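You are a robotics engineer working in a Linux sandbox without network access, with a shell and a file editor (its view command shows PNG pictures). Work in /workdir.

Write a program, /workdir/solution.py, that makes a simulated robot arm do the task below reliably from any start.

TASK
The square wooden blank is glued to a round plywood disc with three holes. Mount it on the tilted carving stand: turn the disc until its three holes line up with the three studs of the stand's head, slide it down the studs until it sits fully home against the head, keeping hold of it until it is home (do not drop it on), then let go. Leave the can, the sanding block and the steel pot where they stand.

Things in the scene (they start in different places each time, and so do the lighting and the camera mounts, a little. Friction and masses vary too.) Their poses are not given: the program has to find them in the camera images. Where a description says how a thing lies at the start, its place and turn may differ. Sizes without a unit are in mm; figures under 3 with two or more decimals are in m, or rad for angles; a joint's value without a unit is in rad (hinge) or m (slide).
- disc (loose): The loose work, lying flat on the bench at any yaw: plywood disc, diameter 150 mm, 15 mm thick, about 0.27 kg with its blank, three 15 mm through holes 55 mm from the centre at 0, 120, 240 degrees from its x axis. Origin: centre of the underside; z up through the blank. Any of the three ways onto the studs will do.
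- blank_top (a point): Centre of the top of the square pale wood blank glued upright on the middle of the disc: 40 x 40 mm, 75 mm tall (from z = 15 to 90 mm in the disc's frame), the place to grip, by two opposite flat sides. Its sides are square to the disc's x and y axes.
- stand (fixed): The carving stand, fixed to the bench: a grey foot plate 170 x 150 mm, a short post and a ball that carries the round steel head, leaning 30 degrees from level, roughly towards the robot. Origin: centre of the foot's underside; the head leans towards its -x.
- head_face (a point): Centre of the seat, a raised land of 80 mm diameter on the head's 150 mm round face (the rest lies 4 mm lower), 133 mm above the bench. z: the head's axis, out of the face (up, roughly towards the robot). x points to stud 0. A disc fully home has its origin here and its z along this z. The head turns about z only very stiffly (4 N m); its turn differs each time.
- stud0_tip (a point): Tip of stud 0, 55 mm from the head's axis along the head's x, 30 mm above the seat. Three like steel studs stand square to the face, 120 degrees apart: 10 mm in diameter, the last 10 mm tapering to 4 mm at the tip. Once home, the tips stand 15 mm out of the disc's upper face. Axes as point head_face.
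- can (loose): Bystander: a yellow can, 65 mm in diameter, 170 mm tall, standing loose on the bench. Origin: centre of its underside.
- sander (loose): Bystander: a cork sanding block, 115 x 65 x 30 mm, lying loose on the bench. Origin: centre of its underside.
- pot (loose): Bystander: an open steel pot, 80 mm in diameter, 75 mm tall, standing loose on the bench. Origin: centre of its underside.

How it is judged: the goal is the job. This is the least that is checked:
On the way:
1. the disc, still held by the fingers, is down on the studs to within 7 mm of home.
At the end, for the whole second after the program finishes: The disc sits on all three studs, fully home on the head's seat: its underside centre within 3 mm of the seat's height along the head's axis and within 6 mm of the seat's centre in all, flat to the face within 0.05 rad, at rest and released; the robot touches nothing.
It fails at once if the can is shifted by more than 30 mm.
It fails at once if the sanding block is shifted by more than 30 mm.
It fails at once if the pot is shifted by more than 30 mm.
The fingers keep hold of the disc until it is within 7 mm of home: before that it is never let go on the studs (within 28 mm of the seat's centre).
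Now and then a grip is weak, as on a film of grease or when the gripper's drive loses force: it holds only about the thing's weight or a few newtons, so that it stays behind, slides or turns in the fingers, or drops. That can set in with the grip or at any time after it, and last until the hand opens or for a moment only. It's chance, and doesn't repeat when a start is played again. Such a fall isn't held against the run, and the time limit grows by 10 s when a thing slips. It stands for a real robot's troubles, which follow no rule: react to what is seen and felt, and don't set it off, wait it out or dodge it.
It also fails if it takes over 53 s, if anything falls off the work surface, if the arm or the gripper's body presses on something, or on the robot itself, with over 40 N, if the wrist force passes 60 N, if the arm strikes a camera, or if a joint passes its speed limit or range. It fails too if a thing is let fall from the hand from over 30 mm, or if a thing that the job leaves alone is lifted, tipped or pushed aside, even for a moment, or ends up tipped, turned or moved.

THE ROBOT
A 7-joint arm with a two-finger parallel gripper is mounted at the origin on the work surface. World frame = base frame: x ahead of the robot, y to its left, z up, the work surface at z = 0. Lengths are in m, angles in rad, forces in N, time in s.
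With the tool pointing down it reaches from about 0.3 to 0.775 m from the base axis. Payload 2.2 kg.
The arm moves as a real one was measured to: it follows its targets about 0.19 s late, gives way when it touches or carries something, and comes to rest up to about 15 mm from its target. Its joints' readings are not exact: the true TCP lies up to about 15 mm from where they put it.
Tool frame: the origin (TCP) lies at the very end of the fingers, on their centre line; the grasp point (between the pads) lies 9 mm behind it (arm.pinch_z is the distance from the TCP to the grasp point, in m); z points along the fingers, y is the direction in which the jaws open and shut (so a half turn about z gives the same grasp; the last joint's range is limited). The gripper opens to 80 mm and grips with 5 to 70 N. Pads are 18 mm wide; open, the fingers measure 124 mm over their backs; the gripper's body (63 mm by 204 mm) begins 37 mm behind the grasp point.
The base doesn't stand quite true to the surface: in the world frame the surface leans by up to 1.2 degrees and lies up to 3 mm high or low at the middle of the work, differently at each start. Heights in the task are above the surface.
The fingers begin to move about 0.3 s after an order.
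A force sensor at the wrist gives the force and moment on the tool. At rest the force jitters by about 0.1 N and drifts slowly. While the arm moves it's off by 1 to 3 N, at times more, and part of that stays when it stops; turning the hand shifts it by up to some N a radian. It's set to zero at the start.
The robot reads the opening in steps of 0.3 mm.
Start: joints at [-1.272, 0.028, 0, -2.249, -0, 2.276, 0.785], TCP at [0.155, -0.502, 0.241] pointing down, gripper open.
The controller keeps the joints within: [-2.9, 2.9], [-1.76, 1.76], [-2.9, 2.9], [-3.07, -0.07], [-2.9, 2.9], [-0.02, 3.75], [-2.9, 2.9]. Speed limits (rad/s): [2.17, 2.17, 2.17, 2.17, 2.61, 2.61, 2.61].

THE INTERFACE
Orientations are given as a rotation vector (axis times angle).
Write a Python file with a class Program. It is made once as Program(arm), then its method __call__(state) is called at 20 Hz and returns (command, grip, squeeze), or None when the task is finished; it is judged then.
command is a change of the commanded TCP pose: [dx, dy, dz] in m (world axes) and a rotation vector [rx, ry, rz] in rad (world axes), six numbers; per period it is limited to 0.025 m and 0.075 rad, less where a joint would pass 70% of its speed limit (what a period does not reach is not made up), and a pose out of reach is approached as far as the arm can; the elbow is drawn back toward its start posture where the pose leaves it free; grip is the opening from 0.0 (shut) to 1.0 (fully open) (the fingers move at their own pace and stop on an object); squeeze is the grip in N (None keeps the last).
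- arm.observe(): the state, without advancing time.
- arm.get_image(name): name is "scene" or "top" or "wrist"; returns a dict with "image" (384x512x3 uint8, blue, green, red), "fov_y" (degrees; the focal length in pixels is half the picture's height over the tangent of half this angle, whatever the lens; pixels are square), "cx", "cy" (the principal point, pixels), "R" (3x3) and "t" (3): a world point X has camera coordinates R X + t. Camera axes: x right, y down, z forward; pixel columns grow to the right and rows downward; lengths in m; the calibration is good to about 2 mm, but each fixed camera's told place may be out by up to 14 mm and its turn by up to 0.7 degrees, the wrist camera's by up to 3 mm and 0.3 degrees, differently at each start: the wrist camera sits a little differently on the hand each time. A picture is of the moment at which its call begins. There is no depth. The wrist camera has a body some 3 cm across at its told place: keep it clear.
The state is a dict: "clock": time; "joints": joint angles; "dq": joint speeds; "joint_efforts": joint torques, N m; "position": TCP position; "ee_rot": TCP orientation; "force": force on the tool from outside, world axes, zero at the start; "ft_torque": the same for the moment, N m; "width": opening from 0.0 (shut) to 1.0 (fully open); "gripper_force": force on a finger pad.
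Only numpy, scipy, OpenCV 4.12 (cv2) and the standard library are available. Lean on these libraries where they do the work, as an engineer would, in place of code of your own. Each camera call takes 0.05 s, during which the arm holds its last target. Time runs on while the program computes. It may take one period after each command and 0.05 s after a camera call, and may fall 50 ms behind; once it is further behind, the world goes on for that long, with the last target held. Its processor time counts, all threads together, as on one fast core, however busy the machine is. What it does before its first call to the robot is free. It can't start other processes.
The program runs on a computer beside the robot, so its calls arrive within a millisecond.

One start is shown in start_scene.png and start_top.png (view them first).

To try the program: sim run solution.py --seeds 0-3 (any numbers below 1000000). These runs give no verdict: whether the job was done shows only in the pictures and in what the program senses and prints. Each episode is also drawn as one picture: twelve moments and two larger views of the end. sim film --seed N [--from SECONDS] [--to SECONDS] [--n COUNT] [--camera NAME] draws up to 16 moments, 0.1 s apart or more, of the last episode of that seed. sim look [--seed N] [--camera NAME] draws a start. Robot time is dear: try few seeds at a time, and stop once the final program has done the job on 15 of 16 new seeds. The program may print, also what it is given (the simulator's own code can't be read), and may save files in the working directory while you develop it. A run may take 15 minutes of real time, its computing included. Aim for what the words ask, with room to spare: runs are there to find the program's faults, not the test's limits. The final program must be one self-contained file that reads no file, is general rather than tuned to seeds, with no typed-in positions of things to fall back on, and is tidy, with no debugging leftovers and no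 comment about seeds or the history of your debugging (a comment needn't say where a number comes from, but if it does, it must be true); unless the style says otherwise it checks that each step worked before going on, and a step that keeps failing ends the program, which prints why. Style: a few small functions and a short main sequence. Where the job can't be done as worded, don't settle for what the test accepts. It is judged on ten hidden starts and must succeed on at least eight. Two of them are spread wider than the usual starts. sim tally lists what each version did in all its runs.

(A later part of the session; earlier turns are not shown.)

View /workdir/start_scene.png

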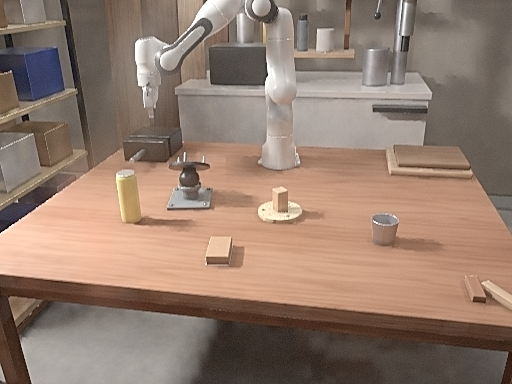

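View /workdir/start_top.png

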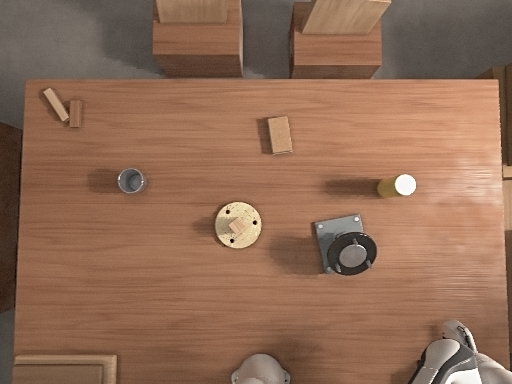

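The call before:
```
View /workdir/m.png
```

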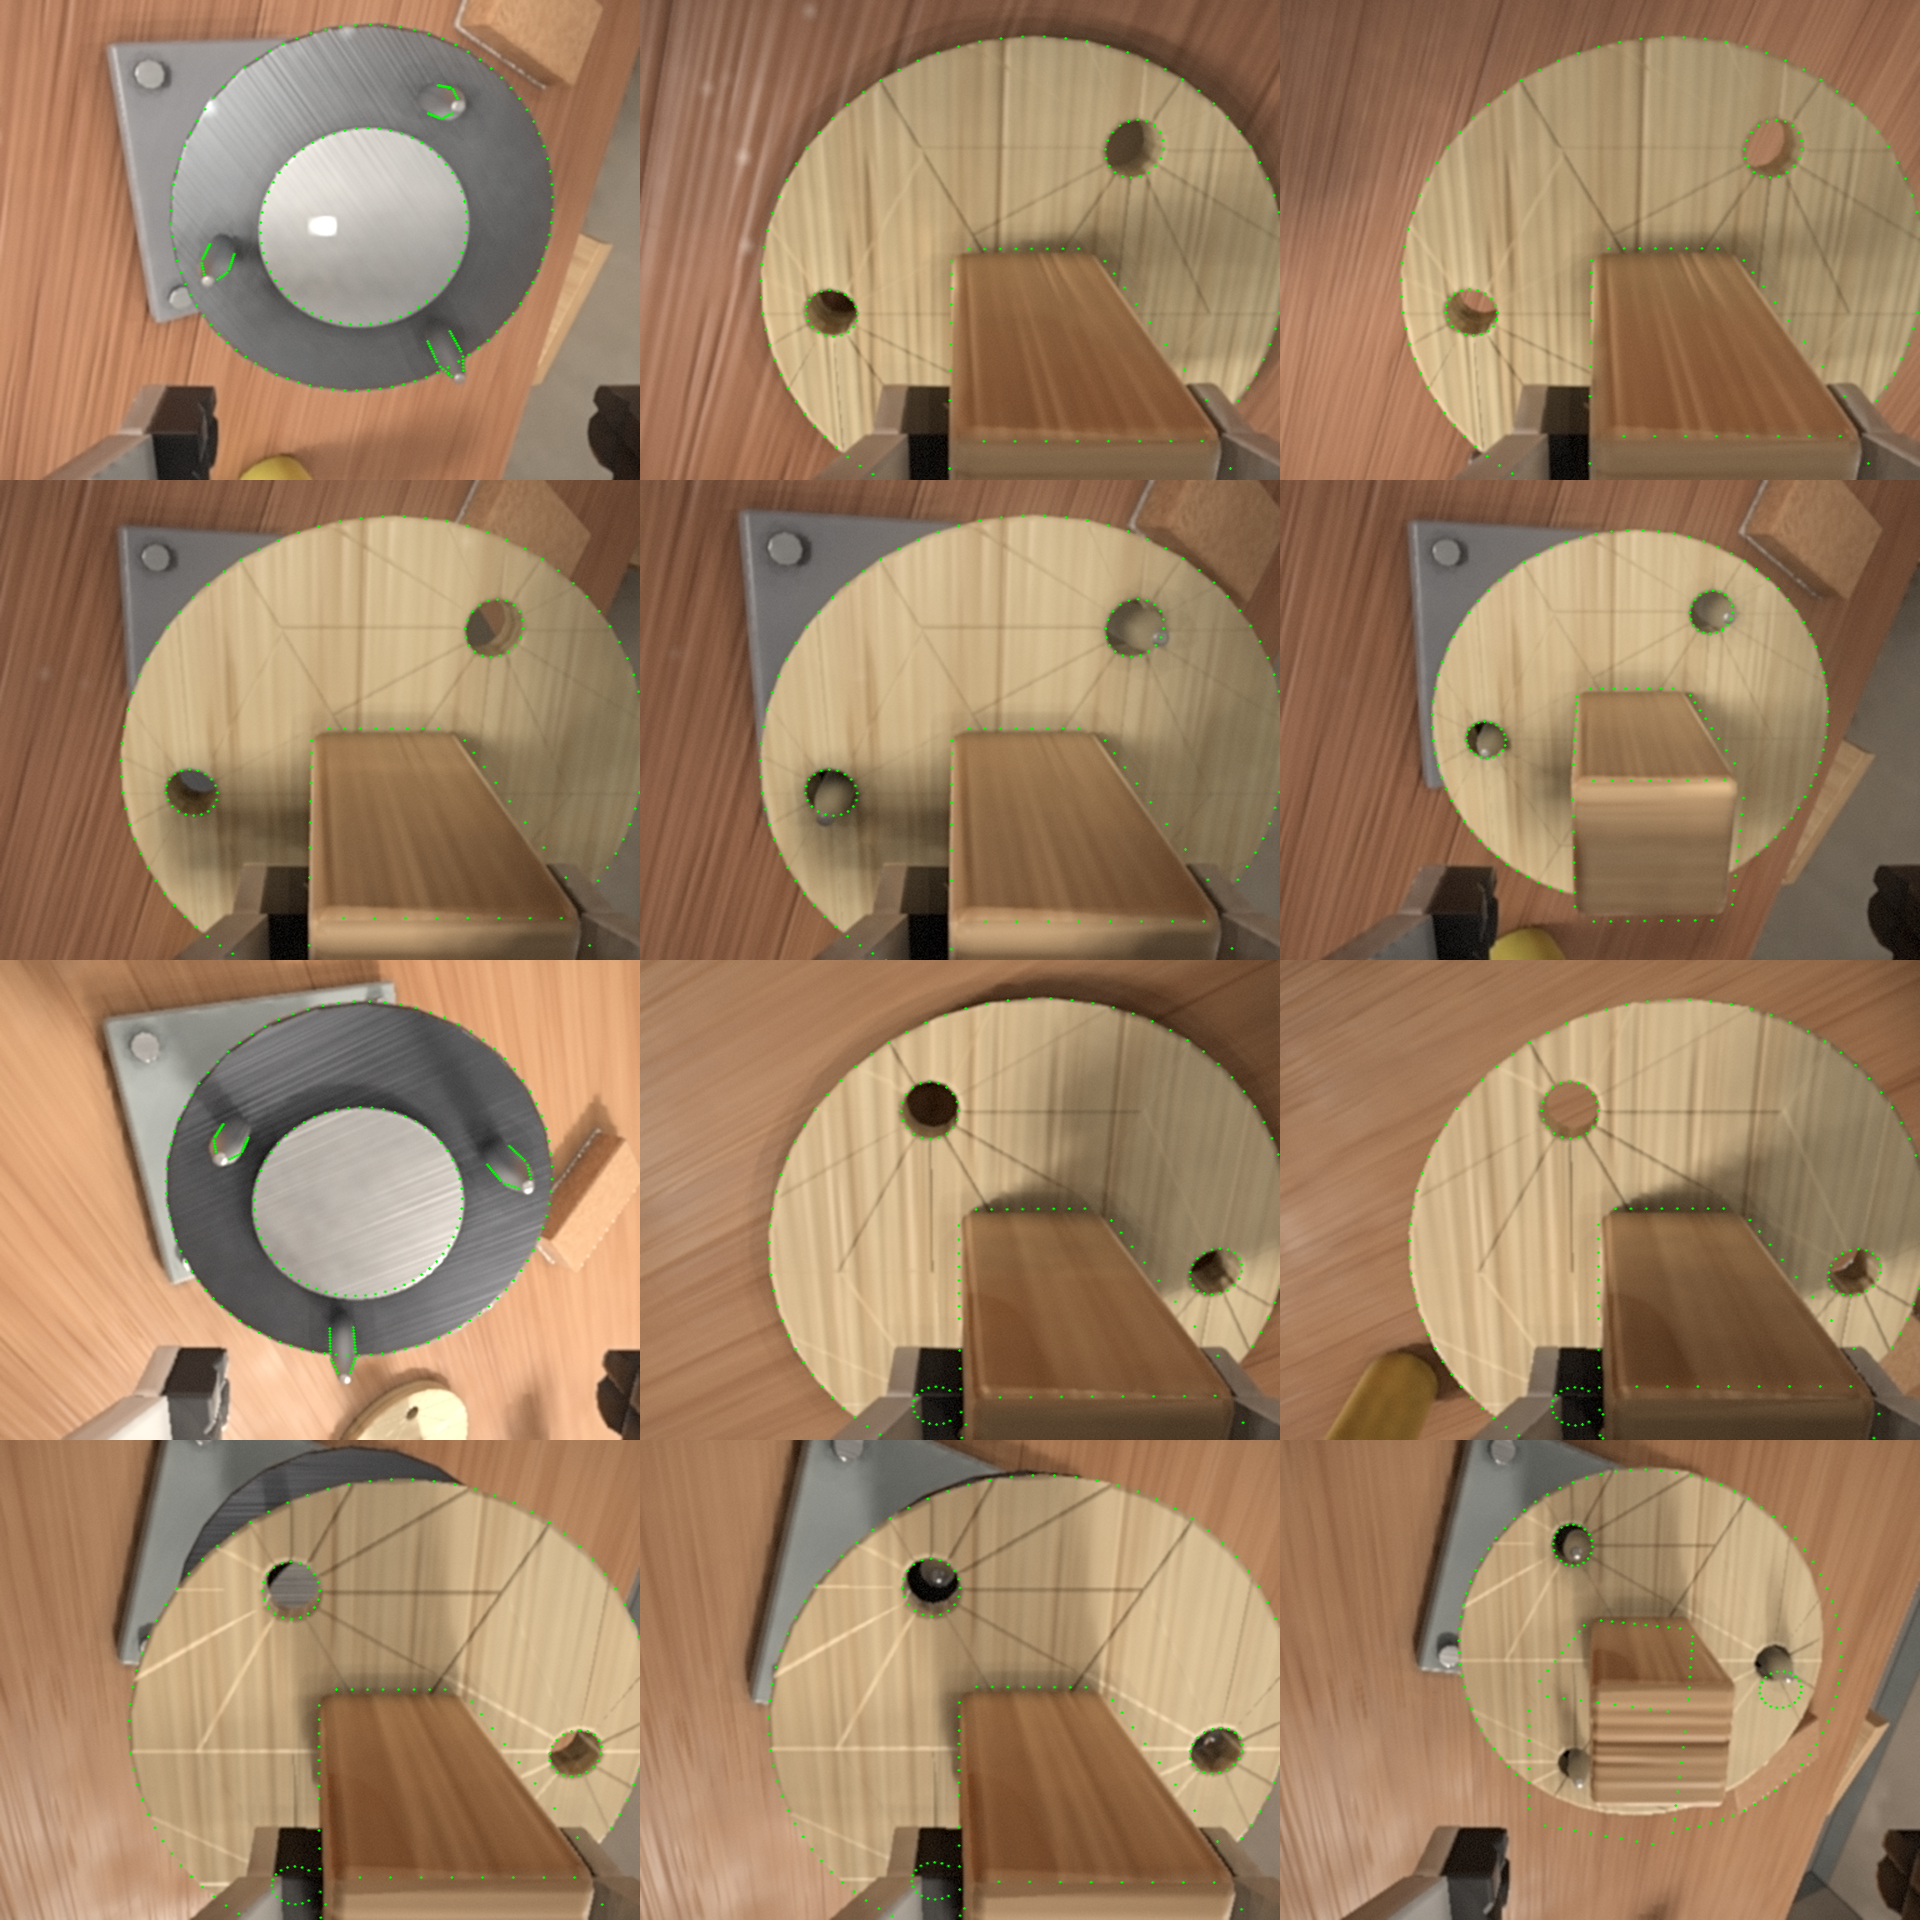

